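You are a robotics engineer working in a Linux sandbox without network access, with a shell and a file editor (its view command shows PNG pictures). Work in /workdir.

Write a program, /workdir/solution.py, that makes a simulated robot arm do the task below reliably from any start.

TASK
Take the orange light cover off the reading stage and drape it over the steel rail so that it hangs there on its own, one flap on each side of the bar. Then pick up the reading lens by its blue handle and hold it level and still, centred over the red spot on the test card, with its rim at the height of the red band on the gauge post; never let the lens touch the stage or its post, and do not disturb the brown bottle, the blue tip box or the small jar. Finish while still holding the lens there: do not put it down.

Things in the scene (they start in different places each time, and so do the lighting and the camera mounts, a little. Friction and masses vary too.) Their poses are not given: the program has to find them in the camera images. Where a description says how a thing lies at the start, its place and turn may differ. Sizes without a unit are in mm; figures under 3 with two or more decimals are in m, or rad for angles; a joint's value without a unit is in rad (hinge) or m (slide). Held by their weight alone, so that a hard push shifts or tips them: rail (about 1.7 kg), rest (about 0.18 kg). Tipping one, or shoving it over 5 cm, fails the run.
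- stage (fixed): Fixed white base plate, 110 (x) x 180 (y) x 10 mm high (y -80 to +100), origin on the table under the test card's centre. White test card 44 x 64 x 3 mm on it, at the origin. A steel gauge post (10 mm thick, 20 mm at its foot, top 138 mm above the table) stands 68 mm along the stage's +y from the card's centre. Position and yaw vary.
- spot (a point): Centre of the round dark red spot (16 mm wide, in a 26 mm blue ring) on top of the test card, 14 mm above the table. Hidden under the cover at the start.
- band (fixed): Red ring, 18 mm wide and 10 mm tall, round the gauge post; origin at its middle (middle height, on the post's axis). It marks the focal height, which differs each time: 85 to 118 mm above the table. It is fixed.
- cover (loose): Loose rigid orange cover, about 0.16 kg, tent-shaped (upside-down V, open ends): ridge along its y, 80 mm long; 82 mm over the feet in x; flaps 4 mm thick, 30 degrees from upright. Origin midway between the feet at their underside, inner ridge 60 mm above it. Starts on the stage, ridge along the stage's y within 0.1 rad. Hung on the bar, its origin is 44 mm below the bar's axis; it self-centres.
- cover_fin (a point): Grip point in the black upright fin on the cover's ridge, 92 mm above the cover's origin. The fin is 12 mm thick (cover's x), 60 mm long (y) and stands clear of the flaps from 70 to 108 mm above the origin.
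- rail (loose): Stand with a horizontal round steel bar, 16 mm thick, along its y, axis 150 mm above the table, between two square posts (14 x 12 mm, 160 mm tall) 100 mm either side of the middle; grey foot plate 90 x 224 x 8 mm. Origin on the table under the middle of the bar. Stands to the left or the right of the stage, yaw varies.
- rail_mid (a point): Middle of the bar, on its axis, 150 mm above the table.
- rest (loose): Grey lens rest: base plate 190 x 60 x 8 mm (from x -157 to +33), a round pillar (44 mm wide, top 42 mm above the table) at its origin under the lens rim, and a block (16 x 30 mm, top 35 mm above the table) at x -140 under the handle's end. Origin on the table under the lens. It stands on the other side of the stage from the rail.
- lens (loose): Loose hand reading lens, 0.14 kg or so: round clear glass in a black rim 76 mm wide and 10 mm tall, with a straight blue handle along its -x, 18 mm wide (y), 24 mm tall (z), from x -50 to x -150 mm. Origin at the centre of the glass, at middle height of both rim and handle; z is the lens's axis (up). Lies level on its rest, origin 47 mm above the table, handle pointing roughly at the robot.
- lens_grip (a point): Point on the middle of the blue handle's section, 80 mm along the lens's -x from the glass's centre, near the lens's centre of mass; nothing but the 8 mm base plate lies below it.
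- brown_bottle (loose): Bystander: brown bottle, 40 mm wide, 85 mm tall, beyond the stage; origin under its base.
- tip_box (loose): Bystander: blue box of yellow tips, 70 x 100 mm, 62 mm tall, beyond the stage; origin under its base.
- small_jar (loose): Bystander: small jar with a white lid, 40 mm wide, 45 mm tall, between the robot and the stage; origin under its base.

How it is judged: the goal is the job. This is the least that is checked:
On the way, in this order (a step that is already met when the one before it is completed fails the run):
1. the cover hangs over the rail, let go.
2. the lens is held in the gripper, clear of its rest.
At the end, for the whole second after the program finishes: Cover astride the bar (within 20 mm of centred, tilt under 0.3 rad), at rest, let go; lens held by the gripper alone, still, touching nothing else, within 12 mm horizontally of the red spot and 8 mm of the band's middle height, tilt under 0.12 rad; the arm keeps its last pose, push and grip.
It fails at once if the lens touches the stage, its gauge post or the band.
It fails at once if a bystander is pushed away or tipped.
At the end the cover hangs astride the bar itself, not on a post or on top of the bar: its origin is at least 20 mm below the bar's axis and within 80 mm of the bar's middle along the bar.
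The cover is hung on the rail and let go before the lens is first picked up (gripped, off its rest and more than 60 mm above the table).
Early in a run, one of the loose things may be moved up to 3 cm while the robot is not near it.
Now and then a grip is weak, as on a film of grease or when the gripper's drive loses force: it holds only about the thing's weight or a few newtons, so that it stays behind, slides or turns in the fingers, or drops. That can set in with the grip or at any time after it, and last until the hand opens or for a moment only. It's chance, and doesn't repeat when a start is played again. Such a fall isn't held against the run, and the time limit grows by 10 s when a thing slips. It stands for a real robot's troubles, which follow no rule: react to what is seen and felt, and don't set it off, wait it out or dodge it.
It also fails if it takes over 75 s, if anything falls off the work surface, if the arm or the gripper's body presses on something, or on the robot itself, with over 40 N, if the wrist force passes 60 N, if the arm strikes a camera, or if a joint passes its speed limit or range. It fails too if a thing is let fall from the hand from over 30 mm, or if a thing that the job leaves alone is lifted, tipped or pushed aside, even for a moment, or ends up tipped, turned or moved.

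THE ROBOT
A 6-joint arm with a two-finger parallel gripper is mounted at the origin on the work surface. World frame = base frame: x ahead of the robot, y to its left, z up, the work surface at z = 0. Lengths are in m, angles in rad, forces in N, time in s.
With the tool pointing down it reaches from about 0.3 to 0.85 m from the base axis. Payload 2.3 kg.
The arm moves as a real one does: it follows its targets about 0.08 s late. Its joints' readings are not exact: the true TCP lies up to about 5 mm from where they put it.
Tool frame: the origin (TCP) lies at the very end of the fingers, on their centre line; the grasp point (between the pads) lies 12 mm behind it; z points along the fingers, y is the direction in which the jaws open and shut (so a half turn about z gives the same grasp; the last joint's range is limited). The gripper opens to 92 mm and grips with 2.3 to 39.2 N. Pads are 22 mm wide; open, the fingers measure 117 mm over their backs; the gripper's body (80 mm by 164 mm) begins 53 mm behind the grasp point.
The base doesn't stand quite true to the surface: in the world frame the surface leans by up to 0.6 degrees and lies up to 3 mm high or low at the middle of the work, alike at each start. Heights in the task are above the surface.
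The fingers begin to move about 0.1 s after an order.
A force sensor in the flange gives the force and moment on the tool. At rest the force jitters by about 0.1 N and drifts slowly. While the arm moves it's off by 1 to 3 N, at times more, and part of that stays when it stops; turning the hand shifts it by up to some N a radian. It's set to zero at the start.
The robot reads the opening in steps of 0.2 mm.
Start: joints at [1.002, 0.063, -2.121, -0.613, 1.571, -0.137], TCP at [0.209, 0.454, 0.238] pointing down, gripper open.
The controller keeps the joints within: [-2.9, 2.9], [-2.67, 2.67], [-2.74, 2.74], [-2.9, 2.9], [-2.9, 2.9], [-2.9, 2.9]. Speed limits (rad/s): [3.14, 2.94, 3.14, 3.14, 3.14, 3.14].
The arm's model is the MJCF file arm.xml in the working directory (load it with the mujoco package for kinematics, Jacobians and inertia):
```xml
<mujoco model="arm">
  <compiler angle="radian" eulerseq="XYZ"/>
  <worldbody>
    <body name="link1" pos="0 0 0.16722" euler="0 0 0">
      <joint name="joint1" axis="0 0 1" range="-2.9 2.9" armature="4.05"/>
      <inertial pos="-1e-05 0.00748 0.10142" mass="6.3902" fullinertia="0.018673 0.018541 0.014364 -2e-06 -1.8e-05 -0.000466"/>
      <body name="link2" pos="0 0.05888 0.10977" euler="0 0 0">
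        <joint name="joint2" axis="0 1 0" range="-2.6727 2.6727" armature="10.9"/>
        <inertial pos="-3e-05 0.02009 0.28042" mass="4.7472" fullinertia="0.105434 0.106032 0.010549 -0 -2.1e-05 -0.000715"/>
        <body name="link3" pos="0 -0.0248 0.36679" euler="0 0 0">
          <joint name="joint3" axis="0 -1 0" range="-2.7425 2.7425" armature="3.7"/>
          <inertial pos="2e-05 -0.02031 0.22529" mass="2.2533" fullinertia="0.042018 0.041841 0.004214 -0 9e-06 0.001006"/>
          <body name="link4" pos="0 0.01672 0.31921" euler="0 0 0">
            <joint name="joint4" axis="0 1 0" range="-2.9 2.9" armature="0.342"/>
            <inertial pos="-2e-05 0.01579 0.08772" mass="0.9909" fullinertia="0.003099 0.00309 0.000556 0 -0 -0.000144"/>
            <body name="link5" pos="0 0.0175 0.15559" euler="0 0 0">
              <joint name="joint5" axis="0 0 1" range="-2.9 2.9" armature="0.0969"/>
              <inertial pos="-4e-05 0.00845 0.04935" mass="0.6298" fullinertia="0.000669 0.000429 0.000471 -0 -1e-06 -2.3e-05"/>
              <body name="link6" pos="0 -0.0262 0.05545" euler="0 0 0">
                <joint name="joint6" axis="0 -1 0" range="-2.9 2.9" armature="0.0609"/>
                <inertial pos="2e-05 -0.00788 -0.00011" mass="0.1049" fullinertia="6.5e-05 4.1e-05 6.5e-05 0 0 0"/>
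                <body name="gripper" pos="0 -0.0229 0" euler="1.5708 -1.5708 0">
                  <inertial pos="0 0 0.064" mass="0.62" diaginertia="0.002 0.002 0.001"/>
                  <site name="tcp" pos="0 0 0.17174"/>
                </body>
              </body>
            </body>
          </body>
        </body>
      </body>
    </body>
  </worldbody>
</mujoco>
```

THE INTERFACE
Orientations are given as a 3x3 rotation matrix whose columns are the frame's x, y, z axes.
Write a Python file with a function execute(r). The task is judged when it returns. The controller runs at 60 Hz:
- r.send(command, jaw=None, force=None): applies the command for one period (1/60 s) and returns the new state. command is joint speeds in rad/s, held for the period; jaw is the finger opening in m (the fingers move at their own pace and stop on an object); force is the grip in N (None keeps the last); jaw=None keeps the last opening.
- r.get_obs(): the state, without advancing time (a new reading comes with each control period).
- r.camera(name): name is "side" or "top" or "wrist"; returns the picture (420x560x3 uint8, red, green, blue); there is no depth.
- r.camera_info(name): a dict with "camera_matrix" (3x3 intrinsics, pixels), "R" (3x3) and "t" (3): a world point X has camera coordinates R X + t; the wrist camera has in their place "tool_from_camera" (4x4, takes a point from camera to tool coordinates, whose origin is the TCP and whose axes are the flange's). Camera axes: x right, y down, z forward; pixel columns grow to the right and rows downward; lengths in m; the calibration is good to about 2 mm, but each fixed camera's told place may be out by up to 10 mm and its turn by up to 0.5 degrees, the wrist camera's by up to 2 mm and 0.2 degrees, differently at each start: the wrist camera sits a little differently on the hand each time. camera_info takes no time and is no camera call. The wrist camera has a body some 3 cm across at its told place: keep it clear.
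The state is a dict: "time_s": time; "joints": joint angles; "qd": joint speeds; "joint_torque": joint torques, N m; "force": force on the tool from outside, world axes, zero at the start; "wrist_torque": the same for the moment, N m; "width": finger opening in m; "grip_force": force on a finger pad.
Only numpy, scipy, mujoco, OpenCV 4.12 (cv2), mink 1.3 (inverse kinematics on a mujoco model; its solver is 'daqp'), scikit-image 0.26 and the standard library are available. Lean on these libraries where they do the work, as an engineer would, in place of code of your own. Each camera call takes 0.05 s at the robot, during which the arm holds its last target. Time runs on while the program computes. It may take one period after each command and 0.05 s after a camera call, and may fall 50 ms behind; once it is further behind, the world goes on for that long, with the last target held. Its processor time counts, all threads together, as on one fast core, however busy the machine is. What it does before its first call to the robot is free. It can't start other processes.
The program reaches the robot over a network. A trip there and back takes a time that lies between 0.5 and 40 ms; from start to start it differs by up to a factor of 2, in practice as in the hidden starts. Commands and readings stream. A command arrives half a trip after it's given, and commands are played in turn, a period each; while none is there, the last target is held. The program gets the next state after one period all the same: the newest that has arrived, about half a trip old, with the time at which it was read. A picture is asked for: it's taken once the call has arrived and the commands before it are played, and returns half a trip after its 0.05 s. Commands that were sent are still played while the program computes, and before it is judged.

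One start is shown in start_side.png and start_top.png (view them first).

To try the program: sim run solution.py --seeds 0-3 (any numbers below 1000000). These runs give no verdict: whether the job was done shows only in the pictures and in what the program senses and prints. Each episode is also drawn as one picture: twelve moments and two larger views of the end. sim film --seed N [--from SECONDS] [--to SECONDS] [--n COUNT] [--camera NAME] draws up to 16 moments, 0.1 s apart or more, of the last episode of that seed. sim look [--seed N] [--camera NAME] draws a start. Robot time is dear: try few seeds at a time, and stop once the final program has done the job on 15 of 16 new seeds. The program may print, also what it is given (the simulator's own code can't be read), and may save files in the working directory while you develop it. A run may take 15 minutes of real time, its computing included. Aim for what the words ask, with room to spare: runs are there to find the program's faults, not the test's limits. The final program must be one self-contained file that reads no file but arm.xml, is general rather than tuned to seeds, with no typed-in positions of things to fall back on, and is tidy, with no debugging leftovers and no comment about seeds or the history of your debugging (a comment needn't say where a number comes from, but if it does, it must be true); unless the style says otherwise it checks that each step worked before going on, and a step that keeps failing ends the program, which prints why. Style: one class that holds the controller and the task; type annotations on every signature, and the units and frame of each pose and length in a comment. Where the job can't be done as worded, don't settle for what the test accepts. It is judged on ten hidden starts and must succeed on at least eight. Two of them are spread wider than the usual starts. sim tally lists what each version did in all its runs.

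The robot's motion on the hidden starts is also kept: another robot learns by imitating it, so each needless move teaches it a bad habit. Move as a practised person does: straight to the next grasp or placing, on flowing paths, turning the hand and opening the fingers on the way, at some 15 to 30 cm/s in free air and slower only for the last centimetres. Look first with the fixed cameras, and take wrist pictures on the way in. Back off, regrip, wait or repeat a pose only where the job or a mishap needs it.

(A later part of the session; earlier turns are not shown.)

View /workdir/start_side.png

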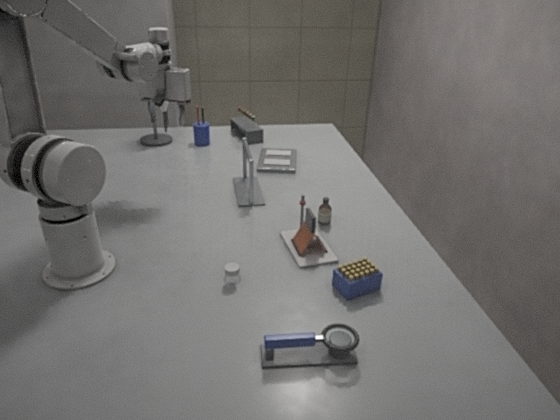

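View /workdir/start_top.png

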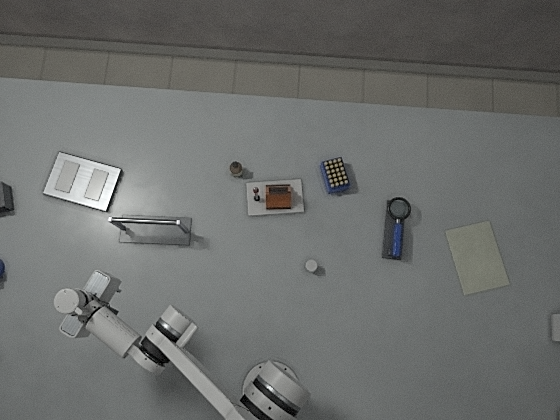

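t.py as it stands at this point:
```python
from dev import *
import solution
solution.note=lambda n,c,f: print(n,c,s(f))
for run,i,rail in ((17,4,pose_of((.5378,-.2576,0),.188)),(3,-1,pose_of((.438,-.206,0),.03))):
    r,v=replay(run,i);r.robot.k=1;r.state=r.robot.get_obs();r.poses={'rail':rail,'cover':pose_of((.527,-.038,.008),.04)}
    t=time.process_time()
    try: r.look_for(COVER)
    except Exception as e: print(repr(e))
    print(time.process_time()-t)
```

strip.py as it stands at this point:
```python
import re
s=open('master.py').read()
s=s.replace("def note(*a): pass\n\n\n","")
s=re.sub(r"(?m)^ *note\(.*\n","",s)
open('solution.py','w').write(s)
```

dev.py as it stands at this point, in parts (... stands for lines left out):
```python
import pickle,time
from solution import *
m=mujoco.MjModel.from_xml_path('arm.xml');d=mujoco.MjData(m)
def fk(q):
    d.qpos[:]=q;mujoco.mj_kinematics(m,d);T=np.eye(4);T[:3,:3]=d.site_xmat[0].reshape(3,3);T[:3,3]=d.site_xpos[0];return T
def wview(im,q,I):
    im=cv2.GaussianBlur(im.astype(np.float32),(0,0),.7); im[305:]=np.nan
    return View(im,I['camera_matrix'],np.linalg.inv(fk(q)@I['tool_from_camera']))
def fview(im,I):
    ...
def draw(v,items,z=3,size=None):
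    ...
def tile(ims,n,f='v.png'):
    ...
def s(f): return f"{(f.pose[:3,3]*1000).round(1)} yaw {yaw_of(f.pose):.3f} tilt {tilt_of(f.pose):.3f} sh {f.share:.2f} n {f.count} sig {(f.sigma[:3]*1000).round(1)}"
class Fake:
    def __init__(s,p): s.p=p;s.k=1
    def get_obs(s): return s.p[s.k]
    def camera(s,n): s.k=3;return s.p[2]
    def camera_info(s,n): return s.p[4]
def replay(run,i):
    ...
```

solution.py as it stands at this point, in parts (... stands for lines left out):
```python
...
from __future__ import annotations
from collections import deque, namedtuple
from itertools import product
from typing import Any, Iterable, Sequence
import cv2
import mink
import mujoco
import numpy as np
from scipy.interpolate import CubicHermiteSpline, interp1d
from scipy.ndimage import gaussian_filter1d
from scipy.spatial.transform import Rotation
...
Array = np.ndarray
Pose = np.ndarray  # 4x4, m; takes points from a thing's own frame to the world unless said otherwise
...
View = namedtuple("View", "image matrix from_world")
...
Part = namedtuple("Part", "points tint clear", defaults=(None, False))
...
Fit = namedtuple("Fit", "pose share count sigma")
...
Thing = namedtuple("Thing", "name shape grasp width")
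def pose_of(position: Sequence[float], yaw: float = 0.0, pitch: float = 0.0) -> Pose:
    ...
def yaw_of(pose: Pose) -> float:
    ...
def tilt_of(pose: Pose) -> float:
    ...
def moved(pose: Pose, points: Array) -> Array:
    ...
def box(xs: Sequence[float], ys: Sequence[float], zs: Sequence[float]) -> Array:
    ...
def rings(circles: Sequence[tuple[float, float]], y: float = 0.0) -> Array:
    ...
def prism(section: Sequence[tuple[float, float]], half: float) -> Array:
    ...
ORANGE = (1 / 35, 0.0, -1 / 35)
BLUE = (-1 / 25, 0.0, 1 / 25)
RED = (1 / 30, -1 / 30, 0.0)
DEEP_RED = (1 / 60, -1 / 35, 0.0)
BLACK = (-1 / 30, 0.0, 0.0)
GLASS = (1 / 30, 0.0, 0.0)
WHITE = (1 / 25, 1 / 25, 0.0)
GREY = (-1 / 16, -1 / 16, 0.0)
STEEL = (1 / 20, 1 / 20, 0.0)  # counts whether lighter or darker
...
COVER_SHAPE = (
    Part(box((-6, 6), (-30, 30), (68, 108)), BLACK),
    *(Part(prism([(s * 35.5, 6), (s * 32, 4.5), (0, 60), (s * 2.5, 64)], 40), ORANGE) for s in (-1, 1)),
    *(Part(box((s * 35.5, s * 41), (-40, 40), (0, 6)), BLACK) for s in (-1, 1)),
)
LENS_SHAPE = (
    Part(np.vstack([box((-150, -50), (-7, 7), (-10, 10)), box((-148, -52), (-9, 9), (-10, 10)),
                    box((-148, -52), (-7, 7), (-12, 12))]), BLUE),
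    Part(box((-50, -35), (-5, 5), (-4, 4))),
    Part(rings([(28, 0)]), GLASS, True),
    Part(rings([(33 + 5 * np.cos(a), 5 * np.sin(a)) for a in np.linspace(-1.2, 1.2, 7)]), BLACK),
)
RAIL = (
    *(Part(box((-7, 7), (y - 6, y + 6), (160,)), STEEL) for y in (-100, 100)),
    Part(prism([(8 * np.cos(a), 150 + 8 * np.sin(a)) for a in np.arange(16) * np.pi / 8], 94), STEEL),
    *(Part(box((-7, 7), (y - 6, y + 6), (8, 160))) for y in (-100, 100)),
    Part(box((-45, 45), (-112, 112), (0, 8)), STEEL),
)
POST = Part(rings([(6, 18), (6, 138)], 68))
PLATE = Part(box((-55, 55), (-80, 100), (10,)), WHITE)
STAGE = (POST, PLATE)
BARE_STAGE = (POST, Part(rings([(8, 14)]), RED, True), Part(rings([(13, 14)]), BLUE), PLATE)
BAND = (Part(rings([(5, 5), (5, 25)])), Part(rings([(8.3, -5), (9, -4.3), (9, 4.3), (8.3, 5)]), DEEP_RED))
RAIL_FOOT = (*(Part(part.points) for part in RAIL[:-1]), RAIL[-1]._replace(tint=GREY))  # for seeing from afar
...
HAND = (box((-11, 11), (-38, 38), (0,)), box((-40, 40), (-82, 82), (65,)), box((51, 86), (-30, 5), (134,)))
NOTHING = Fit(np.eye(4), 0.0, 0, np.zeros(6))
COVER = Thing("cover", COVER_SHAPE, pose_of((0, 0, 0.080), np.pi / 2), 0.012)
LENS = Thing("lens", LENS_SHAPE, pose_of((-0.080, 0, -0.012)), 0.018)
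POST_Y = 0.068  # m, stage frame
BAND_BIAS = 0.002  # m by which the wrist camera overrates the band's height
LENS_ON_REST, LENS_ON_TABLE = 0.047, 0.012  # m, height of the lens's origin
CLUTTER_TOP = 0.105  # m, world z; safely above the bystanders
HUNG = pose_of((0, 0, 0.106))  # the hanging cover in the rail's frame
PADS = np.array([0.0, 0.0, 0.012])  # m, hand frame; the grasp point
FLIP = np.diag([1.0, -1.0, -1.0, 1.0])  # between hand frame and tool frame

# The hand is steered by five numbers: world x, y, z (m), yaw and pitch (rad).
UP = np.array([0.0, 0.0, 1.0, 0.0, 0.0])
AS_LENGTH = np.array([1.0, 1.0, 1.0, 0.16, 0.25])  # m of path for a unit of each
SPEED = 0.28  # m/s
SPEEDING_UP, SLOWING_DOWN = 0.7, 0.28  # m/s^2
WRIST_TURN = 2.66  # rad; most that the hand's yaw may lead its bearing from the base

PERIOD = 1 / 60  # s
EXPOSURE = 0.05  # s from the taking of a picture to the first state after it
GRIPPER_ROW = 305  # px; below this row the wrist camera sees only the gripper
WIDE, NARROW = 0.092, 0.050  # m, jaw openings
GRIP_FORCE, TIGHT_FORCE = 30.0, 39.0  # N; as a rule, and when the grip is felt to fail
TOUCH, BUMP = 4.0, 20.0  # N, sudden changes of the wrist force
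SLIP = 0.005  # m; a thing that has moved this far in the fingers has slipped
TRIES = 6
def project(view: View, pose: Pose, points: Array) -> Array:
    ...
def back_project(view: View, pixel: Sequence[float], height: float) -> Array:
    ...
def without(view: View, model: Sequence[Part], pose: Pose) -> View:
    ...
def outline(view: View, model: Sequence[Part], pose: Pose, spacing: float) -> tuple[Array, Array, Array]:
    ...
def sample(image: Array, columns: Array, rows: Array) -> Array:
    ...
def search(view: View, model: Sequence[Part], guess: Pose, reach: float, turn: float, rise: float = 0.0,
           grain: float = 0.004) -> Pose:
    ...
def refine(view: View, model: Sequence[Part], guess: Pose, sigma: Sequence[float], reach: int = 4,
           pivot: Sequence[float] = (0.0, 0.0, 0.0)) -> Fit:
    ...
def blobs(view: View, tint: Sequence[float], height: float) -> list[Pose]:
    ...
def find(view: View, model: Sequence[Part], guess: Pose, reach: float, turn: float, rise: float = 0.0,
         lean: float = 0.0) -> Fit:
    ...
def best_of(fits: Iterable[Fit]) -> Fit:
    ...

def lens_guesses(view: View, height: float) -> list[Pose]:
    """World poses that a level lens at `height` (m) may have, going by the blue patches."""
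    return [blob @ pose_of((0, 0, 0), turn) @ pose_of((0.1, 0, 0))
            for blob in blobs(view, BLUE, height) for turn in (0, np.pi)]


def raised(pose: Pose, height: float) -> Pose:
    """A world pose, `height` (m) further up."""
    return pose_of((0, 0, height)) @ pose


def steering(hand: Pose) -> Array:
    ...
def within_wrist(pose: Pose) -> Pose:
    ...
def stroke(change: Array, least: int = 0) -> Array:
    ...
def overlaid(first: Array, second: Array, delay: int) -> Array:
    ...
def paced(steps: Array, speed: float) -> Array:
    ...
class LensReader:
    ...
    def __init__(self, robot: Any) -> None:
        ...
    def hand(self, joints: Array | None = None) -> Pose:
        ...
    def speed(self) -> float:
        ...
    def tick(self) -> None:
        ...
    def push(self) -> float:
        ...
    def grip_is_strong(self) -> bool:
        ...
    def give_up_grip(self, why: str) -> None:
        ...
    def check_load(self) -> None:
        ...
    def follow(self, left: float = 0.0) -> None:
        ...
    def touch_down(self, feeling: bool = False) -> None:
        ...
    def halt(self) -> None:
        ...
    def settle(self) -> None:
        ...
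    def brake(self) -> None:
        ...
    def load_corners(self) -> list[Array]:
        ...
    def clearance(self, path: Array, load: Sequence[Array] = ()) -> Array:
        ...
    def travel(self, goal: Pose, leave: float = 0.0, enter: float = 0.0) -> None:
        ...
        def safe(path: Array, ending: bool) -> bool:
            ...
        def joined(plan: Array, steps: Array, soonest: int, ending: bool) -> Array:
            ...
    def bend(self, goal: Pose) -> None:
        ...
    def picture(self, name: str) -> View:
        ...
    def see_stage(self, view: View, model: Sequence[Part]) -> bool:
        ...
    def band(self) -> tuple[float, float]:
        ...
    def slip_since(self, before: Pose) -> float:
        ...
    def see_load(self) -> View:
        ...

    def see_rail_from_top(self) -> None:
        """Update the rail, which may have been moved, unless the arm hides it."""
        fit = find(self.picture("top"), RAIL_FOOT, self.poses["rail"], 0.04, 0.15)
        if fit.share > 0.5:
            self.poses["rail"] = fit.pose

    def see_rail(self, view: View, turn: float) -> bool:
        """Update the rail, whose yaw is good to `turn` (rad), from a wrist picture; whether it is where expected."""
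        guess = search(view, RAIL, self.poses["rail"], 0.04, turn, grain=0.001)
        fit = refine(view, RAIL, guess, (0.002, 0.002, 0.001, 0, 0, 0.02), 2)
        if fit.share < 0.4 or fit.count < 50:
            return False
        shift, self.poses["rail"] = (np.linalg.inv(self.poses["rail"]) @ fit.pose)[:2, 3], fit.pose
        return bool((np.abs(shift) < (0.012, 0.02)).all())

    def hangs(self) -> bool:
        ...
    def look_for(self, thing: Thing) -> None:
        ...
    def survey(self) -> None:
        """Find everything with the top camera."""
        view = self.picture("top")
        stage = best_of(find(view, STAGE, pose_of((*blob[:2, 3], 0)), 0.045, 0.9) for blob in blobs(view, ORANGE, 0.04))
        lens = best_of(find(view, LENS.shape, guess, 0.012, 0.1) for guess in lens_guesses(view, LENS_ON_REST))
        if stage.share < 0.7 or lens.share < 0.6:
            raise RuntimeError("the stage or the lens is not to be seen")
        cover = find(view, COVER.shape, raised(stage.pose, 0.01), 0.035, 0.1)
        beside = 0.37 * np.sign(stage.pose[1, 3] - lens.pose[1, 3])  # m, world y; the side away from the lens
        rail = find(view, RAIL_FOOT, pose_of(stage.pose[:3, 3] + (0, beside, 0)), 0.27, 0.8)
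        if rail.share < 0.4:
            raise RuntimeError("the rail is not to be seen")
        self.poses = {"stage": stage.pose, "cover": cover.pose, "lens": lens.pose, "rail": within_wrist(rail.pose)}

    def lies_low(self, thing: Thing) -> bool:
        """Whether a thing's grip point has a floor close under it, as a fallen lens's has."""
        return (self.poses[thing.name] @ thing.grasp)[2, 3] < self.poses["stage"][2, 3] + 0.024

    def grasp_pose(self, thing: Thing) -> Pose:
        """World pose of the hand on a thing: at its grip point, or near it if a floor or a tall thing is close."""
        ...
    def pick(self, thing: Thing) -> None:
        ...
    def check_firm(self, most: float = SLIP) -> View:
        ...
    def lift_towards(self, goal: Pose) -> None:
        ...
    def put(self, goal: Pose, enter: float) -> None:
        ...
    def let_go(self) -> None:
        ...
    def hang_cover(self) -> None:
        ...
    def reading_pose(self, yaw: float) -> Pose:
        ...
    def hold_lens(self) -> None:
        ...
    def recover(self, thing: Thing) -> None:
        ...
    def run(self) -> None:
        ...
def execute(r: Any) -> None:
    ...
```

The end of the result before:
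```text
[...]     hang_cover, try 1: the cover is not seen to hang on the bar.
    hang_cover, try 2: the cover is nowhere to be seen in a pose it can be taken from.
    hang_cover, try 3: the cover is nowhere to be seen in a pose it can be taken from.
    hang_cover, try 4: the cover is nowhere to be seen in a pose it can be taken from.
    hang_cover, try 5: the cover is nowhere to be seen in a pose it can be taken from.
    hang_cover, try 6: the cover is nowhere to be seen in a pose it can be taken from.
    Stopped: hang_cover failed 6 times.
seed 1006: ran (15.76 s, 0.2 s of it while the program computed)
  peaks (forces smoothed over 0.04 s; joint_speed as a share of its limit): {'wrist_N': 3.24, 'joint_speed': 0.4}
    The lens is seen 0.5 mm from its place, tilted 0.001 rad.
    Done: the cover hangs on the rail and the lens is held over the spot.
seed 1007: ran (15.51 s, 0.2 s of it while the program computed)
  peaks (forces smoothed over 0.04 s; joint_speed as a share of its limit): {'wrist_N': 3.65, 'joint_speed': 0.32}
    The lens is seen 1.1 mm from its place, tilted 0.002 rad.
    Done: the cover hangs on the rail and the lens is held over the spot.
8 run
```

```bash
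cd /workdir; grep '1005 drawn' f1.txt; cp $(grep '1005 drawn' f1.txt | awk '{print $NF}') v.png; cp $(sim film --seed 1005 --from 4 --to 9.5 --n 12 --camera wrist | awk '{print $NF}') v2.png
```

View /workdir/v.png

View /workdir/v2.png

```text
seed 1005 drawn, picture: /workdir/pics/film_36_1005.png
```

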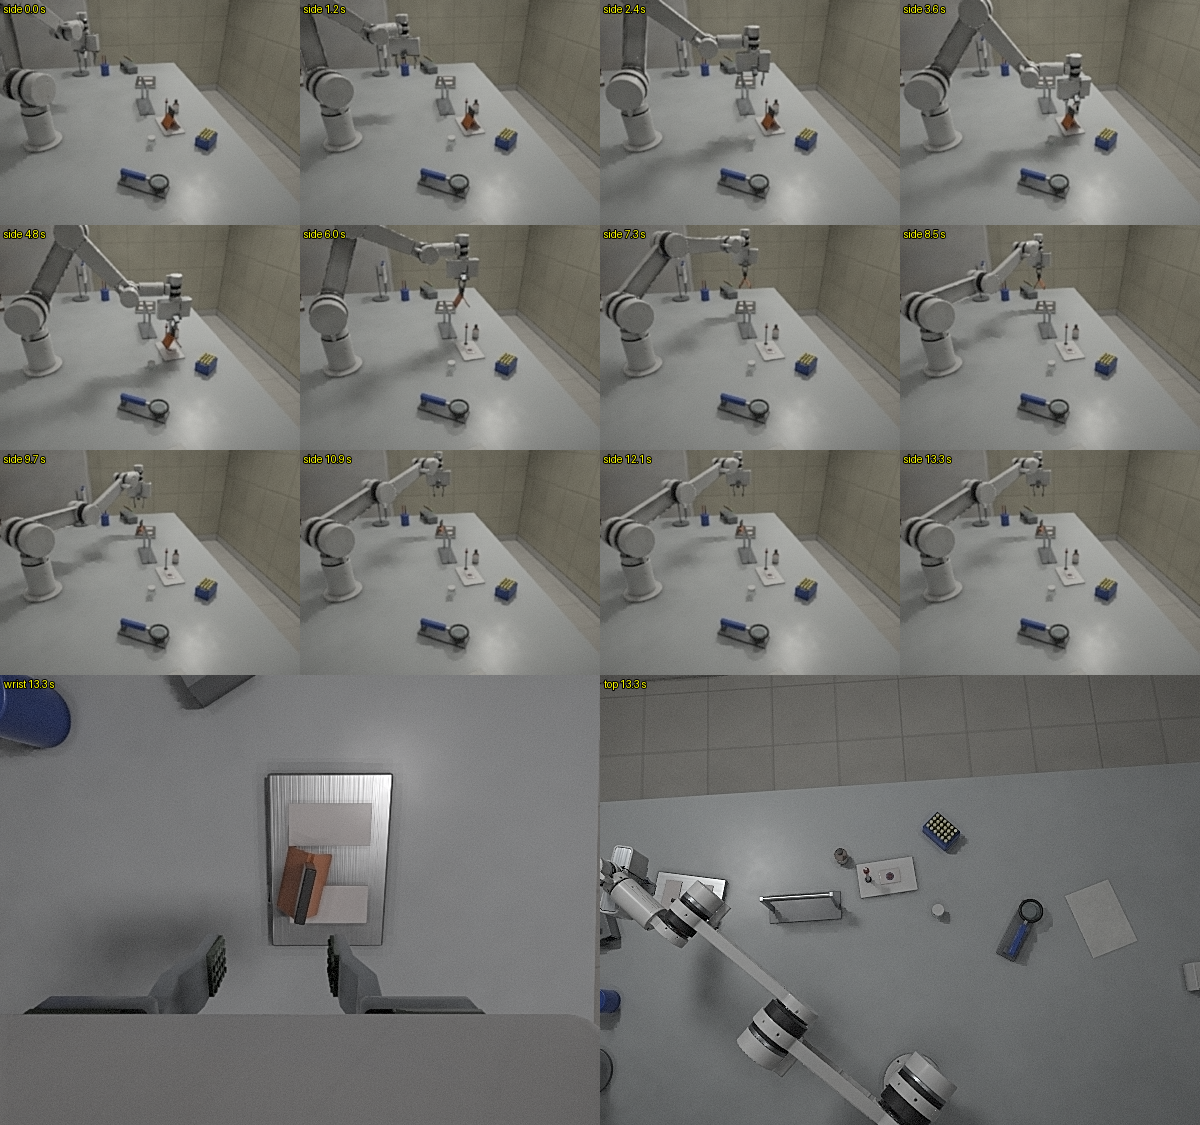

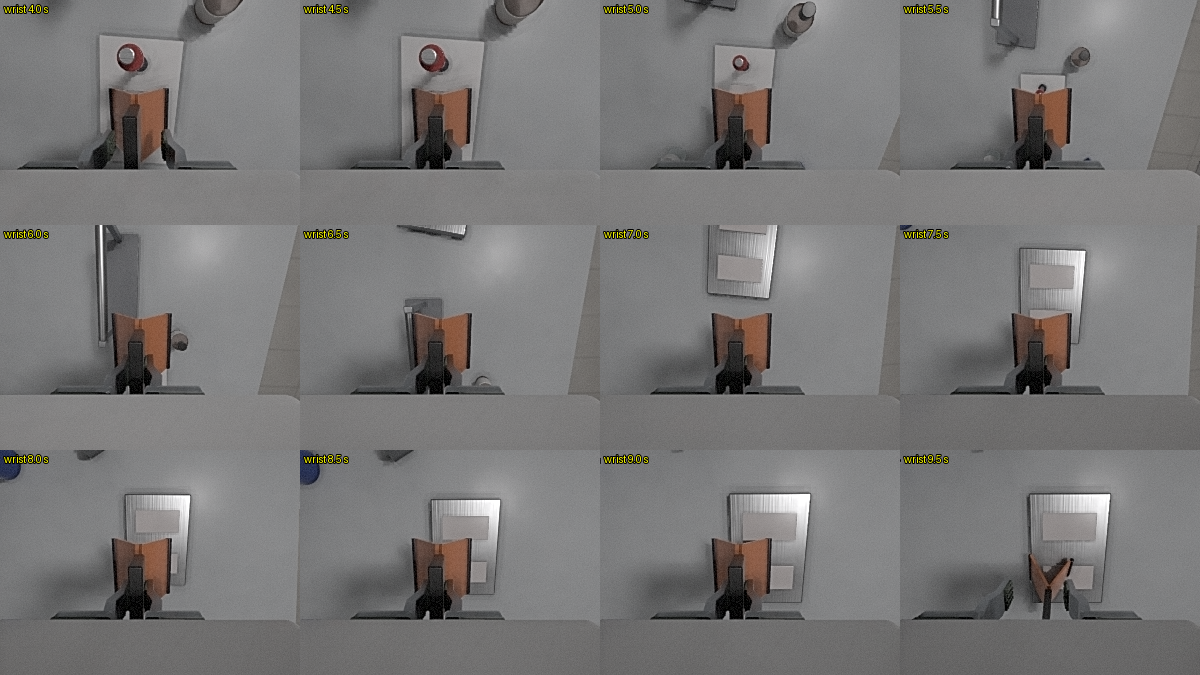

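```bash
cd /workdir; for s in $(seq 100 299) 1005; do p=$(sim look --seed $s --camera top | awk '{print $2}'); mv $p d/top_$s.png; done
cat > t.py <<'E'
from dev import *
from multiprocessing import Pool
D=pickle.load(open('d/cap0.pkl','rb'))
def one(sd):
    r=LensReader(Fake(('top',D['obs'],cv2.imread(f'd/top_{sd}.png')[...,::-1],D['obs'],D['top_info'])))
    try: r.survey()
    except RuntimeError as e: return sd,str(e)
    v=r.picture('top');st=r.poses['stage'];side=np.sign(st[1,3]-r.poses['lens'][1,3]);C=[]
    for x in (.4,.54,.68):
        for y in (.16,.3,.44,.58):
            f=find(v,RAIL_FOOT,pose_of((x,side*y,0)),.075,.8);u=refine(v,RAIL,search(v,RAIL,f.pose,.008,.03),(.003,.003,0,0,0,.03),2)
            uv=project(v,f.pose,box(np.linspace(-36,36,9),np.linspace(-100,100,21),(8,)));vv=without(v,RAIL[:-1],f.pose)
            g=sample(vv.image,uv[:,:1],uv[:,1:])[:,0].mean(1);g=g[np.isfinite(g)]
            C.append((f.pose[0,3],f.pose[1,3],yaw_of(f.pose),f.share,f.count,u.share,np.percentile(g,85)-np.percentile(g,25) if len(g) else 99,np.median(g) if len(g) else 0))
    return sd,np.array(C),r.poses['rail'],st
if __name__=='__main__':
    pickle.dump(Pool(4).map(one,[*range(2,300),1005]),open('d/cand.pkl','wb'))
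E
time OMP_NUM_THREADS=1 python t.py; cat > t2.py <<'E'
import pickle,numpy as np
np.set_printoptions(precision=2,suppress=True,linewidth=150)
R=pickle.load(open('d/cand.pkl','rb'));T=[];F=[]
for r in R:
    if len(r)==2: print(r);continue
    sd,C,p,st=r;sc=C[:,3]+C[:,5]-C[:,6]/60;b=C[sc.argmax()];far=np.hypot(*(C[:,:2]-b[:2]).T)>.06
    T.append(b);o=C[far][sc[far].argmax()];F.append(np.r_[sd,sc.max()-sc[far].max(),b,o])
    if np.hypot(*(p[:2,3]-b[:2]))>.02: print('differs',sd,p[:2,3],b)
T=np.array(T);print(np.percentile(T,[0,1,50,99,100],axis=0));print(np.abs(T[:,1]).min(),np.hypot(T[:,0],T[:,1]).max());F=np.array(F);print(F[np.argsort(F[:,1])[:10]])
E
python t2.py
```

```text
differs 112 [0.52 0.66] [ 0.41  0.19 -0.09  0.84 38.    0.7   3.93 89.96]
differs 162 [0.36 0.39] [  0.54   0.12   0.17   0.7   16.     0.3    4.12 135.17]
differs 167 [ 0.5  -0.19] [  0.51  -0.22   0.21   0.67  30.     0.78  13.07 104.29]
[[  0.38  -0.42  -0.39   0.53  16.     0.3    2.1   70.19]
 [  0.4   -0.41  -0.35   0.58  23.     0.56   2.34  75.35]
 [  0.52   0.17   0.     0.96  28.     0.76   4.79  97.38]
 [  0.66   0.4    0.41   1.    45.     0.97  21.36 120.39]
 [  0.67   0.41   0.42   1.    46.     0.98  26.12 135.85]]
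0.12142224741731565 0.7312558056916024
[[162.     0.04   0.54   0.12   0.17   0.7   16.     0.3    4.12 135.17   0.36   0.39  -0.2    0.76  35.     0.52  23.54 111.69]
 [176.     0.13   0.45  -0.34  -0.28   0.93  27.     0.73  18.35  98.92   0.47  -0.27  -0.28   0.75  21.     0.73  15.22  97.96]
 [149.     0.14   0.49  -0.4    0.39   0.78  35.     0.67  25.98 112.62   0.46  -0.33   0.33   0.6   27.     0.63  21.56 106.79]
 [ 58.     0.16   0.51   0.4   -0.24   0.53  24.     0.63   9.56  91.     0.47   0.22  -0.2    0.58  26.     0.46  11.09 111.47]
 [106.     0.18   0.47   0.31  -0.17   0.73  33.     0.61   7.33 115.5    0.6    0.66  -0.17   0.67  29.     0.6   13.89 160.14]
 [136.     0.22   0.56  -0.26  -0.18   0.96  27.     0.76   5.84  96.81   0.64  -0.29  -0.18   0.89  24.     0.64   7.11 128.68]
 [ 30.     0.22   0.52   0.39  -0.32   0.6   27.     0.62  10.47  85.54   0.75   0.62  -0.22   0.63  19.     0.31   7.31 110.09]
 [ 98.     0.28   0.44   0.33  -0.28   0.78  35.     0.61  10.34  89.82   0.46   0.46  -0.29   0.78  35.     0.47  18.6  101.91]
 [256.     0.29   0.48  -0.23   0.34   0.53  24.     0.75  15.38  92.49   0.46  -0.15   0.37   0.4   18.     0.6   15.66  91.83]
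 [ 71.     0.3    0.44   0.37  -0.08   0.78  35.     0.74  26.12 117.55   0.65   0.66  -0.09   0.57  17.     0.29   3.98 143.72]]

real	0m46.330s
user	2m55.444s
sys	0m0.527s
```

```bash
cd /workdir; cat > t3.py <<'E'
from dev import *
D=pickle.load(open('d/cap0.pkl','rb'));R={r[0]:r for r in pickle.load(open('d/cand.pkl','rb'))};ims=[]
for sd in (112,162,167,176):
    v=fview(cv2.imread(f'd/top_{sd}.png')[...,::-1],D['top_info']);ims.append(draw(v,[(RAIL,R[sd][2])],2)[200:650,100:1000])
tile(ims,2)
E
python t3.py
```

View /workdir/v.png

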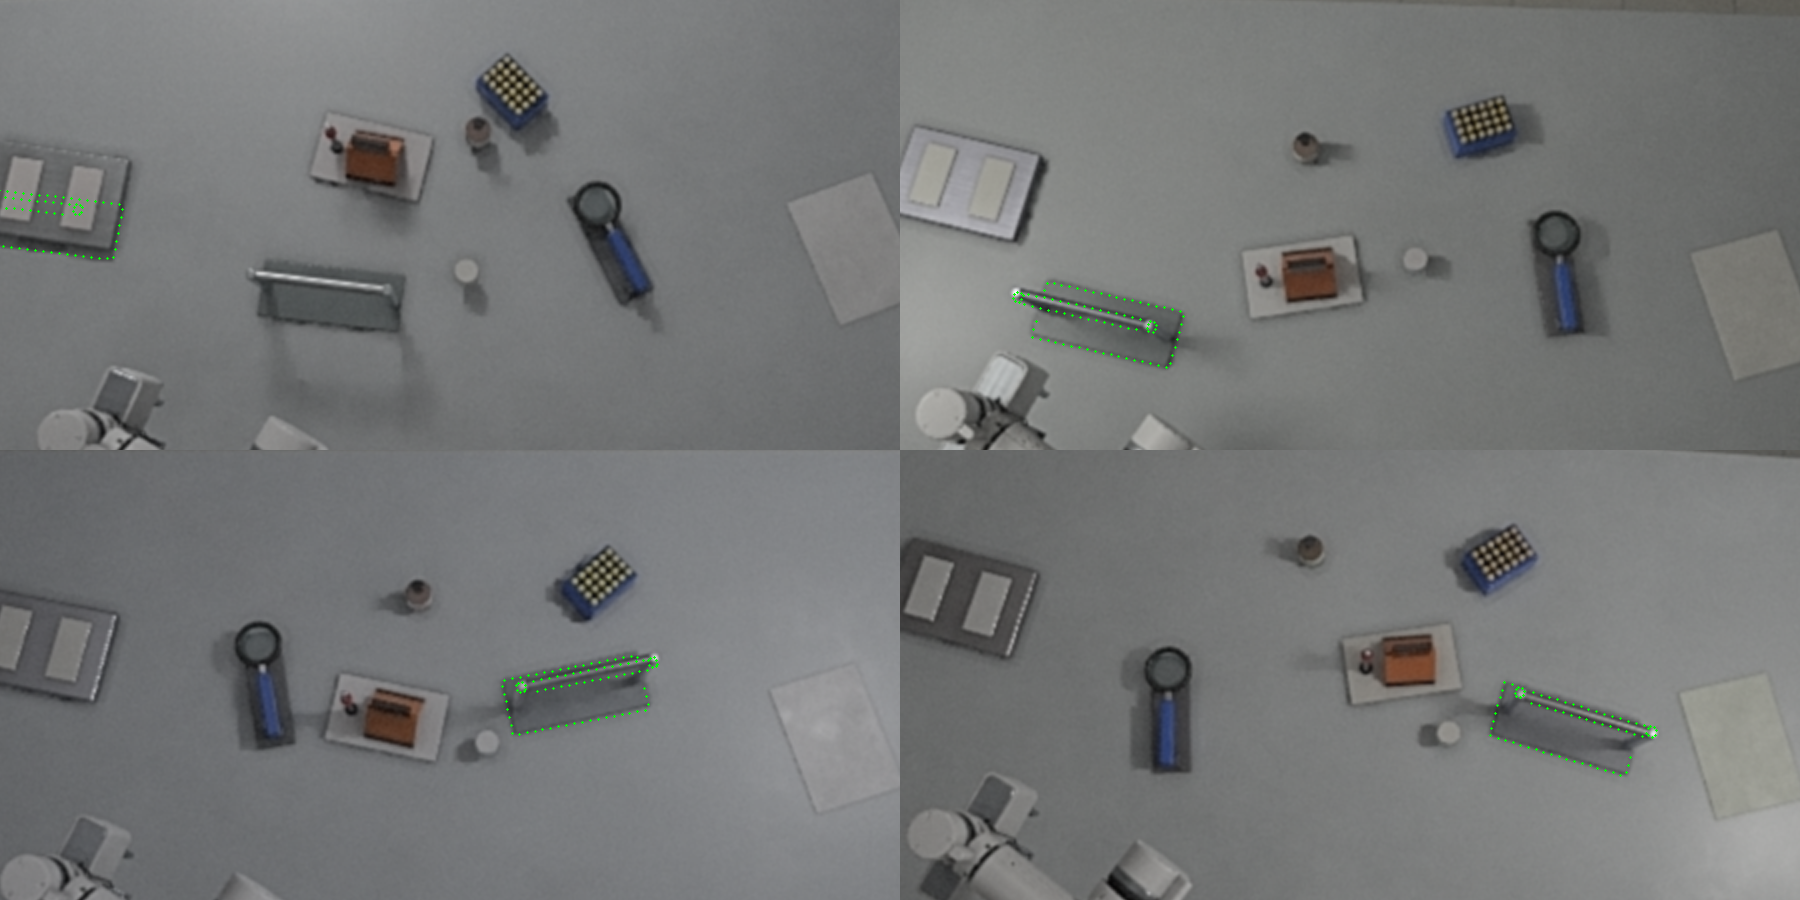

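```bash
cd /workdir; python - <<'E'
s=open('master.py').read()
def rep(a,b):
    global s
    assert s.count(a)==1,a
    s=s.replace(a,b)
def between(a,b,new):
    global s
    i=s.index(a);j=s.index(b,i);s=s[:i]+new+s[j:]
rep('''def raised(''','''def rail_likeness(view: View, foot: Fit) -> float:
    """How much a fit of the rail's foot in a top picture looks like the rail: bar and posts above a plain plate."""
    whole = refine(view, RAIL, search(view, RAIL, foot.pose, 0.008, 0.03), (0.003, 0.003, 0, 0, 0, 0.03), 2)
    pixels = project(view, foot.pose, box(np.linspace(-36, 36, 9), np.linspace(-100, 100, 21), (8,)))
    greys = sample(without(view, RAIL[:-1], foot.pose).image, pixels[:, :1], pixels[:, 1:]).mean(2)
    if np.isfinite(greys).mean() < 0.4:
        return 0.0
    return foot.share + whole.share - float(np.ptp(np.nanpercentile(greys, (25, 85)))) / 120


def raised(''')
between("        beside = 0.37","        self.poses = {\"stage\"",'''        # The rail is sought in tiles that cover the arm's reach on the side away from the lens.
        side, rest = np.sign(stage.pose[1, 3] - lens.pose[1, 3]), without(view, (PLATE,), stage.pose)
        tiles = product(np.arange(0.35, REACH, 0.125), side * np.arange(0.15, 0.6, 0.125))  # m, world x and y
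        feet = [find(rest, RAIL_FOOT, pose_of((*tile, 0)), 0.07, 0.8) for tile in tiles if np.hypot(*tile) < REACH]
        feet = [foot for foot in feet if np.hypot(*foot.pose[:2, 3]) < REACH]
        likeness = [rail_likeness(rest, foot) for foot in feet]
        note("survey", stage, lens, feet, likeness)
        if max(likeness) < 0.85:
            raise RuntimeError("the rail is not to be seen")
        rail = feet[np.argmax(likeness)]
''')
rep("WRIST_TURN = ","REACH = 0.81  # m from the base's axis, with the hand at the rail's height\nWRIST_TURN = ")
open('master.py','w').write(s)
E
python strip.py; sed -i 's/from solution import/from master import/' dev.py
cat > t.py <<'E'
from dev import *
import master
from multiprocessing import Pool
D=[pickle.load(open(f'd/cap{i}.pkl','rb')) for i in (0,1)]
def one(sd):
    out=[];master.note=lambda n,st,l,f,k:out.append((np.array([x.pose[:2,3] for x in f]),np.array(k)))
    r=LensReader(Fake(('top',D[0]['obs'],cv2.imread(f'd/top_{sd}.png')[...,::-1],D[0]['obs'],D[0]['top_info'])));t=time.process_time()
    try: r.survey()
    except RuntimeError as e: print(sd,e,out[0][1].max() if out else 0);return
    P,k=out[0];b=P[k.argmax()];far=np.hypot(*(P-b).T)>.12
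    return sd,*b,k.max(),k[far].max(),time.process_time()-t
if __name__=='__main__':
    np.set_printoptions(precision=2,suppress=True)
    R=np.array([r for r in Pool(4).map(one,[*range(2,300),1005]) if r]);old={r[0]:r[2] for r in pickle.load(open('d/cand.pkl','rb'))}
    print(R[np.argsort(R[:,3]-R[:,4])[:8]]);print(np.percentile(R[:,3:],[0,1,50,99,100],axis=0))
    print([(r[0],r[1:3]-old[r[0]][:2,3]) for r in R if np.hypot(*(r[1:3]-old[r[0]][:2,3]))>.012])
E
OMP_NUM_THREADS=1 python t.py
```

```text
[[ 98.     0.44   0.33   1.31   1.04   0.49]
 [ 58.     0.59   0.42   1.12   0.84   0.53]
 [ 96.     0.53  -0.33   1.32   1.02   0.52]
 [256.     0.49  -0.23   1.17   0.85   0.51]
 [290.     0.51   0.18   1.59   1.17   0.47]
 [ 92.     0.61  -0.26   1.34   0.91   0.5 ]
 [161.     0.43  -0.32   1.39   0.94   0.47]
 [ 60.     0.43  -0.42   1.21   0.75   0.56]]
[[1.11 0.44 0.46]
 [1.17 0.45 0.47]
 [1.65 0.74 0.51]
 [1.94 1.14 0.56]
 [1.95 1.25 0.58]]
[(np.float64(58.0), array([0.08, 0.02])), (np.float64(112.0), array([-0.11, -0.46])), (np.float64(167.0), array([ 0.01, -0.02])), (np.float64(184.0), array([0.  , 0.04]))]
```

```bash
cd /workdir; cat > t3.py <<'E'
from dev import *
import master
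D=pickle.load(open('d/cap0.pkl','rb'));R={r[0]:r for r in pickle.load(open('d/cand.pkl','rb'))};ims=[]
for sd in (58,167,184,98):
    r=LensReader(Fake(('top',D['obs'],cv2.imread(f'd/top_{sd}.png')[...,::-1],D['obs'],D['top_info'])))
    master.note=lambda n,st,l,f,k:[print(sd,s(f[i]),round(k[i],2)) for i in np.argsort(k)[::-1][:4]]
    r.survey();v=r.picture('top');ims+=[draw(v,[(RAIL,R[sd][2])],4,500),draw(v,[(RAIL,r.poses['rail'])],4,500)]
tile(ims,4)
E
python t3.py
```

View /workdir/v.png

```text
58 [593.8 421.7  -0. ] yaw -0.228 tilt 0.000 sh 0.74 n 32 sig [2.2 5.8 0. ] 1.12
58 [509.9 396.1   0. ] yaw -0.237 tilt 0.000 sh 0.53 n 24 sig [2.4 3.7 0. ] 1.09
58 [610.2 493.3  -0. ] yaw -0.218 tilt 0.000 sh 0.67 n 29 sig [2.5 5.4 0. ] 1.0
58 [527.9 470.8   0. ] yaw -0.235 tilt 0.000 sh 0.44 n 20 sig [2.9 4.7 0. ] 0.96
167 [ 506.4 -215.6   -0. ] yaw 0.205 tilt 0.000 sh 0.82 n 37 sig [2.1 4.5 0. ] 1.45
167 [ 501.3 -194.1    0. ] yaw 0.208 tilt 0.000 sh 0.89 n 40 sig [2.1 3.5 0. ] 1.31
167 [ 589.1 -211.8    0. ] yaw 0.227 tilt 0.000 sh 0.71 n 20 sig [2.4 7.6 0. ] 1.02
167 [ 529.2 -186.7   -0. ] yaw 0.367 tilt 0.000 sh 0.47 n 21 sig [3.  4.2 0. ] 0.87
184 [516.3 333.7  -0. ] yaw -0.045 tilt 0.000 sh 0.71 n 30 sig [2.2 6.  0. ] 1.33
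184 [501.2 292.9  -0. ] yaw -0.048 tilt 0.000 sh 0.57 n 25 sig [2.5 4.  0. ] 1.11
184 [512.5 204.6   0. ] yaw -0.002 tilt 0.000 sh 0.61 n 17 sig [3.5 7.1 0. ] 0.86
184 [441.  454.3  -0. ] yaw -0.075 tilt 0.000 sh 0.51 n 23 sig [3.3 7.3 0. ] 0.82
98 [442.7 334.2   0. ] yaw -0.282 tilt 0.000 sh 0.78 n 35 sig [2.6 3.6 0. ] 1.31
98 [442.7 333.9   0. ] yaw -0.282 tilt 0.000 sh 0.76 n 34 sig [2.6 3.6 0. ] 1.29
98 [463.  465.5  -0. ] yaw -0.284 tilt 0.000 sh 0.71 n 32 sig [2.4 4.9 0. ] 1.04
98 [421.7 322.7   0. ] yaw -0.269 tilt 0.000 sh 0.62 n 28 sig [3.  4.7 0. ] 0.89
```

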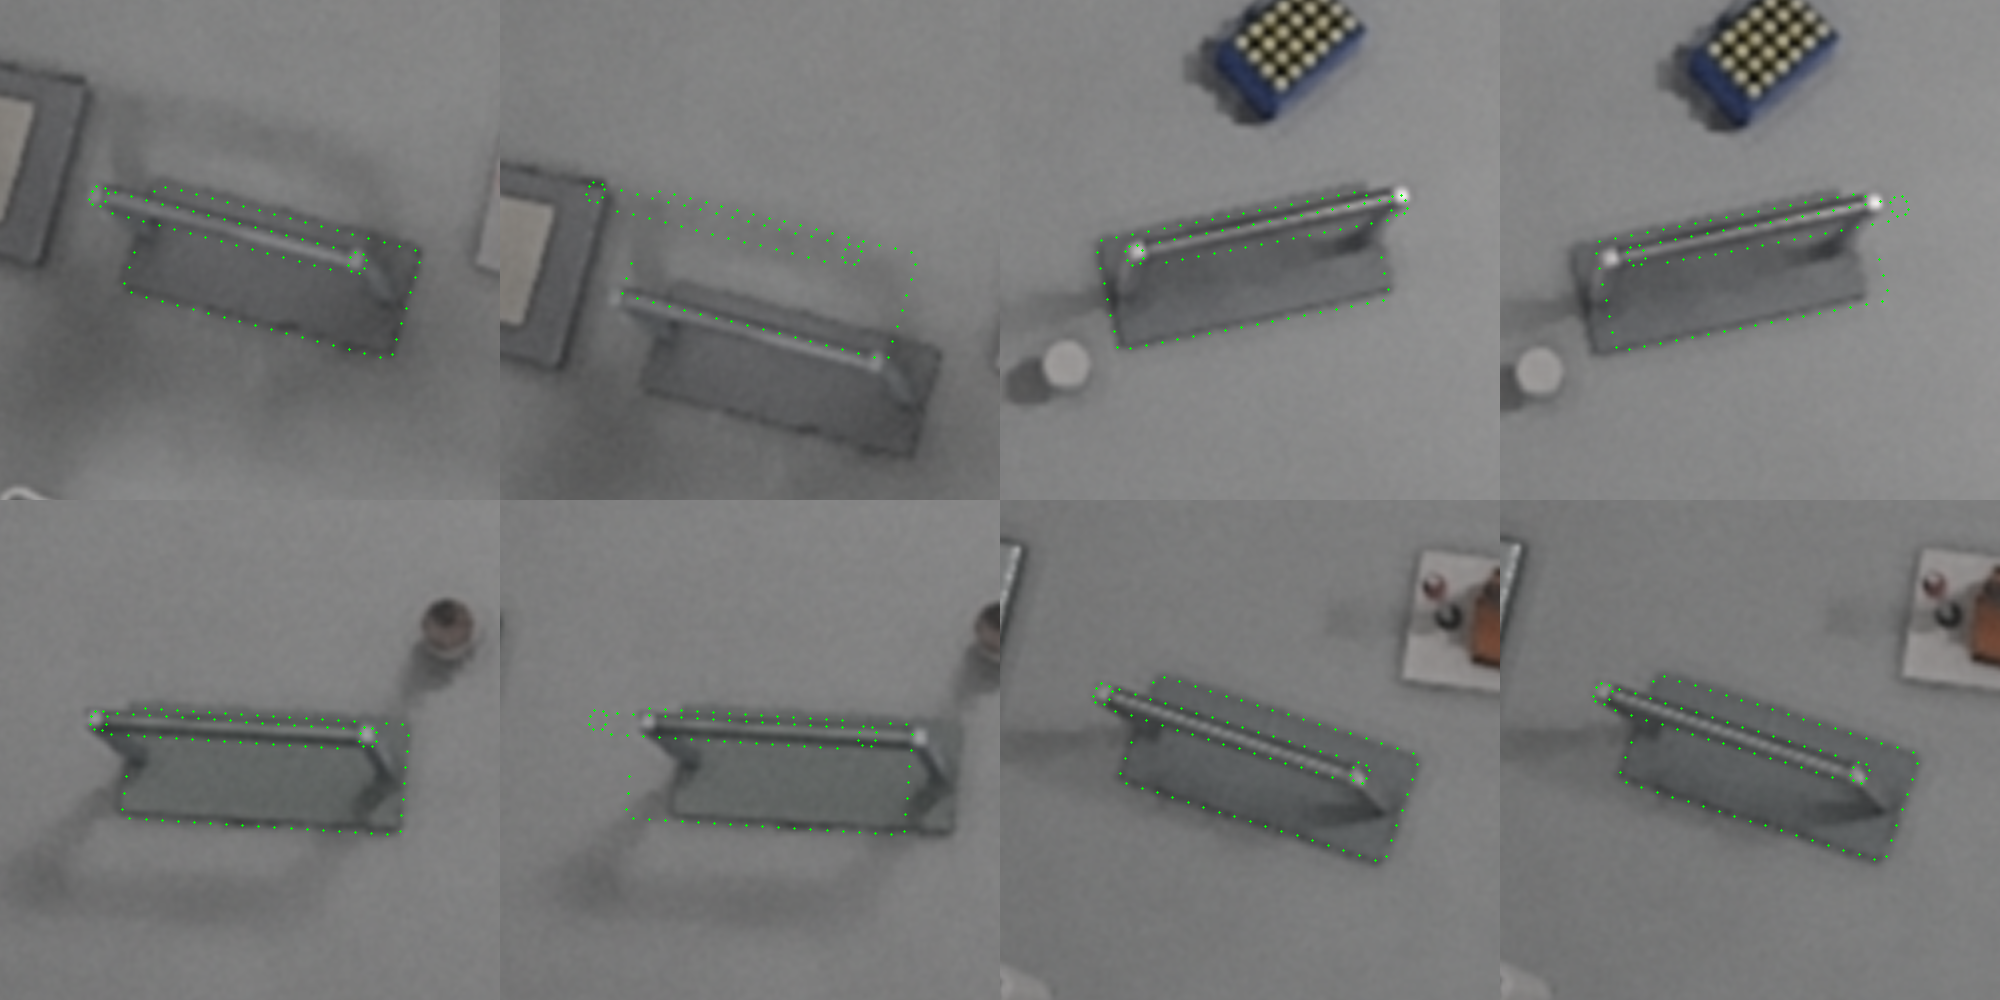

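```bash
cd /workdir; cat > t.py <<'E'
from dev import *
import master
from multiprocessing import Pool
D=pickle.load(open('d/cap0.pkl','rb'))
def strength(view,model,pose,gap,sat):
    places,normals,tints=outline(view,model,pose,2.0);px=project(view,pose,places);a=np.array([-gap,gap])
    c=sample(view.image,px[:,:1]+normals[:,:1]*a,px[:,1:]+normals[:,1:]*a);st=((c[:,0]-c[:,1])*tints).sum(1)/sat
    st=np.where((tints==STEEL).all(1),np.abs(st),st);return np.nan_to_num(st.clip(-.5,1)).mean()
TOPS=tuple(Part(p.points,WHITE) for p in RAIL[:2])
def one(sd):
    out=[];master.note=lambda n,st,l,f,k:out.append((f,st))
    r=LensReader(Fake(('top',D['obs'],cv2.imread(f'd/top_{sd}.png')[...,::-1],D['obs'],D['top_info'])));r.survey()
    v=without(r.picture('top'),(PLATE,),out[0][1].pose);rows=[]
    for f in out[0][0]:
        w=search(v,RAIL,f.pose,.008,.03);uv=project(v,f.pose,box(np.linspace(-36,36,9),np.linspace(-100,100,21),(8,)))
        g=sample(without(v,RAIL[:-1],f.pose).image,uv[:,:1],uv[:,1:]).mean(2);g=g[np.isfinite(g)]
        rows.append((*f.pose[:2,3],strength(v,RAIL_FOOT,f.pose,1.3,1),strength(v,RAIL_FOOT,f.pose,2,1.5),strength(v,RAIL,w,1.3,1),strength(v,RAIL,w,1.3,2),np.ptp(np.percentile(g,(25,85))) if len(g)>60 else 200))
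    return sd,np.array(rows)
if __name__=='__main__': pickle.dump(Pool(4).map(one,[*range(2,300),1005]),open('d/cand2.pkl','wb'))
E
OMP_NUM_THREADS=1 python t.py; cat > t2.py <<'E'
import pickle,numpy as np
np.set_printoptions(precision=2,suppress=True,linewidth=150)
old={r[0]:r[2][:2,3] for r in pickle.load(open('d/cand.pkl','rb'))};old[112]=np.array([.41,.19])
R=pickle.load(open('d/cand2.pkl','rb'))
for w in ((1,0,0,0,0),(0,1,0,0,0),(1,0,1,0,0),(1,0,1,0,-1/120),(0,1,1,0,-1/120),(0,1,0,1,-1/120),(0,1,0,1,-1/200),(0,1,0,.5,-1/200),(0,1,0,0,-1/200),(1,0,0,.5,-1/200)):
    M=[]
    for sd,C in R:
        sc=C[:,2:]@w;d=np.hypot(*(C[:,:2]-old[sd]).T);t=sc[d<.012].max(initial=-9);M.append((sd,t,t-sc[d>.018].max(),t-sc[d>.06].max(),sc[d>.15].max()))
    M=np.array(M);print(np.array(w),'min true',M[:,1].min().round(2),'near',np.sort(M[:,2])[:5],'far',np.sort(M[:,3])[:5],M[M[:,3].argmin(),0],'max false',M[:,4].max().round(2))
E
python t2.py
```

```text
[1 0 0 0 0] min true -9.0 near [-9.77 -0.21 -0.1  -0.01  0.03] far [-9.7  -0.21 -0.1   0.03  0.07] 184.0 max false 0.81
[0 1 0 0 0] min true -9.0 near [-9.73  0.04  0.05  0.07  0.07] far [-9.59  0.04  0.05  0.11  0.13] 184.0 max false 0.81
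[1 0 1 0 0] min true -9.0 near [-10.61   0.11   0.12   0.17   0.18] far [-10.08   0.11   0.17   0.23   0.31] 184.0 max false 1.46
[ 1.    0.    1.    0.   -0.01] min true -9.0 near [-10.58   0.12   0.2    0.22   0.23] far [-9.91  0.23  0.24  0.31  0.33] 184.0 max false 1.09
[ 0.    1.    1.    0.   -0.01] min true -9.0 near [-10.55   0.14   0.17   0.2    0.21] far [-9.8   0.14  0.35  0.46  0.48] 184.0 max false 1.07
[ 0.    1.    0.    1.   -0.01] min true -9.0 near [-10.44   0.07   0.23   0.24   0.24] far [-9.75  0.07  0.39  0.47  0.51] 184.0 max false 0.95
[ 0.    1.    0.    1.   -0.01] min true -9.0 near [-10.45   0.05   0.23   0.23   0.24] far [-9.81  0.05  0.43  0.47  0.5 ] 184.0 max false 1.08
[ 0.    1.    0.    0.5  -0.01] min true -9.0 near [-10.08   0.07   0.16   0.17   0.18] far [-9.65  0.07  0.29  0.3   0.36] 184.0 max false 0.84
[ 0.    1.    0.    0.   -0.01] min true -9.0 near [-9.71  0.07  0.08  0.09  0.12] far [-9.49  0.09  0.12  0.14  0.15] 184.0 max false 0.62
[ 1.    0.    0.    0.5  -0.01] min true -9.0 near [-10.12   0.05   0.08   0.17   0.19] far [-9.76  0.05  0.17  0.22  0.25] 184.0 max false 0.84
```

```bash
cd /workdir; python - <<'E'
s=open('master.py').read()
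def rep(a,b):
    global s
    assert s.count(a)==1,a
    s=s.replace(a,b)
def between(a,b,new):
    global s
    i=s.index(a);j=s.index(b,i);s=s[:i]+new+s[j:]
between("def rail_likeness(","def raised(",'''def edge_strength(view: View, model: Sequence[Part], pose: Pose) -> float:
    """How clearly a thing's outline at `pose` (world) shows, from 0 to 1."""
    places, normals, tints = outline(view, model, pose, 2.0)
    pixels, across = project(view, pose, places), np.array([-1.3, 1.3])  # px
    colours = sample(view.image, pixels[:, :1] + normals[:, :1] * across, pixels[:, 1:] + normals[:, 1:] * across)
    step = ((colours[:, 0] - colours[:, 1]) * tints).sum(1)
    return float(np.nan_to_num(np.where((tints == STEEL).all(1), np.abs(step), step)).clip(-0.5, 1).mean())


def find_rail(view: View, guess: Pose, reach: float, turn: float) -> tuple[float, Pose]:
    """The rail in a top picture, within `reach` (m) and `turn` (rad) of `guess`.

    Returns how much it looks like bar and posts over a plain plate (up to 2), and its world pose.
    """
    rough = search(view, RAIL_FOOT, guess, reach, turn, grain=0.006)
    pose = refine(view, RAIL_FOOT, rough, (0.01, 0.01, 0, 0, 0, 0.1), 4).pose
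    pixels = project(view, pose, box(np.linspace(-36, 36, 9), np.linspace(-100, 100, 21), (8,)))
    greys = sample(without(view, RAIL[:-1], pose).image, pixels[:, :1], pixels[:, 1:]).mean(2)
    if np.isfinite(greys).mean() < 0.3 or np.hypot(*pose[:2, 3]) > REACH:
        return 0.0, pose
    edges = edge_strength(view, RAIL_FOOT, pose) + edge_strength(view, RAIL, search(view, RAIL, pose, 0.008, 0.03))
    return edges - float(np.ptp(np.nanpercentile(greys, (25, 85)))) / 120, pose


''')
between("        feet = [find(rest","    def lies_low",'''        rails = [find_rail(rest, pose_of((*tile, 0)), 0.07, 0.8) for tile in tiles if np.hypot(*tile) < REACH]
        note("survey", stage, lens, rails)
        likeness, rail = max(rails, key=lambda found: found[0])
        if likeness < RAIL_LIKENESS:
            raise RuntimeError("the rail is not to be seen")
        self.poses = {"stage": stage.pose, "cover": cover.pose, "lens": lens.pose, "rail": within_wrist(rail)}

''')
between('        fit = find(self.picture("top"), RAIL_FOOT',"    def see_rail(",'''        likeness, rail = find_rail(self.picture("top"), self.poses["rail"], 0.04, 0.15)
        note("toprail", likeness, rail[:2, 3])
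        if likeness > RAIL_LIKENESS:
            self.poses["rail"] = rail

''')
rep("TRIES = 6","RAIL_LIKENESS = 0.9  # least score of find_rail() that is believed\nTRIES = 6")
open('master.py','w').write(s)
E
cat > t.py <<'E'
from dev import *
import master
from multiprocessing import Pool
D=[pickle.load(open(f'd/cap{i}.pkl','rb')) for i in (0,1)]
def one(a):
    sd,c=a
    out=[];master.note=lambda n,*x:out.append(x[-1] if n=='survey' else x)
    r=LensReader(Fake(('top',D[0]['obs'],cv2.imread(f'd/top_{sd}.png')[...,::-1],D[0]['obs'],D[c]['top_info'])));t=time.process_time()
    try: r.survey()
    except RuntimeError as e: print(sd,c,e);return
    t=time.process_time()-t
    k=np.array([x[0] for x in out[0]]);P=np.array([x[1][:2,3] for x in out[0]]);b=P[k.argmax()];far=np.hypot(*(P-b).T)>.06
    px=project(r.picture('top'),r.poses['rail'],np.zeros((1,3)))[0]
    p0=r.poses['rail'];r.poses['rail']=pose_of((.021*(-1)**sd,.021*(-1)**(sd//2),0))@p0;r.see_rail_from_top()
    return sd,*b,k.max(),k[far].max(),t,out[1][0],np.linalg.norm((r.poses['rail']-p0)[:2,3]),*px
if __name__=='__main__':
    np.set_printoptions(precision=3,suppress=True,linewidth=150);old={r[0]:r[2] for r in pickle.load(open('d/cand.pkl','rb'))}
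    A=[np.array([r for r in Pool(4).map(one,[(s,c) for s in [*range(2,300),1005]]) if r]) for c in (0,1)]
    for R in A: print(R[np.argsort(R[:,3]-R[:,4])[:4],:8]);print(np.percentile(R[:,3:8],[0,1,50,99,100],axis=0))
    print([(r[0],r[1:3]-old[r[0]][:2,3]) for r in A[0] if np.hypot(*(r[1:3]-old[r[0]][:2,3]))>.012]);print(np.sort(np.abs(A[0]-A[1])[:,8:].max(1))[-5:])
E
OMP_NUM_THREADS=1 python t.py
```

```text
164 1 the stage or the lens is not to be seen
245 1 the stage or the lens is not to be seen
95 1 the stage or the lens is not to be seen
[[ 92.      0.613  -0.255   1.541   1.416   0.347   1.67    0.01 ]
 [149.      0.489  -0.399   1.515   1.28    0.348   1.531   0.002]
 [184.      0.508   0.3     1.5     1.114   0.349   1.836   0.01 ]
 [  4.      0.468  -0.326   1.923   1.447   0.378   1.916   0.001]]
[[1.449 0.53  0.307 1.369 0.   ]
 [1.492 0.578 0.31  1.436 0.   ]
 [1.89  0.926 0.35  1.886 0.001]
 [1.97  1.417 0.386 1.968 0.01 ]
 [1.975 1.476 0.393 1.973 0.015]]
[[ 92.      0.584  -0.266   1.705   1.274   0.335   1.61    0.007]
 [168.      0.592  -0.32    1.95    1.508   0.333   1.95    0.   ]
 [236.      0.611   0.276   1.956   1.455   0.331   1.956   0.   ]
 [ 32.      0.634   0.287   1.776   1.261   0.329   1.784   0.   ]]
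[[1.443 0.519 0.301 1.439 0.   ]
 [1.652 0.545 0.31  1.609 0.   ]
 [1.909 0.924 0.341 1.91  0.001]
 [1.966 1.361 0.387 1.967 0.007]
 [1.979 1.508 0.389 1.974 0.018]]
[(np.float64(74.0), array([ 0.002, -0.016])), (np.float64(112.0), array([-0.113, -0.464])), (np.float64(117.0), array([0.001, 0.014]))]
Traceback (most recent call last):
  File "/workdir/t.py", line 20, in <module>
    print([(r[0],r[1:3]-old[r[0]][:2,3]) for r in A[0] if np.hypot(*(r[1:3]-old[r[0]][:2,3]))>.012]);print(np.sort(np.abs(A[0]-A[1])[:,8:].max(1))[-5:])
                                                                                                                          ~~~~^~~~~
ValueError: operands could not be broadcast together with shapes (299,10) (296,10)
```

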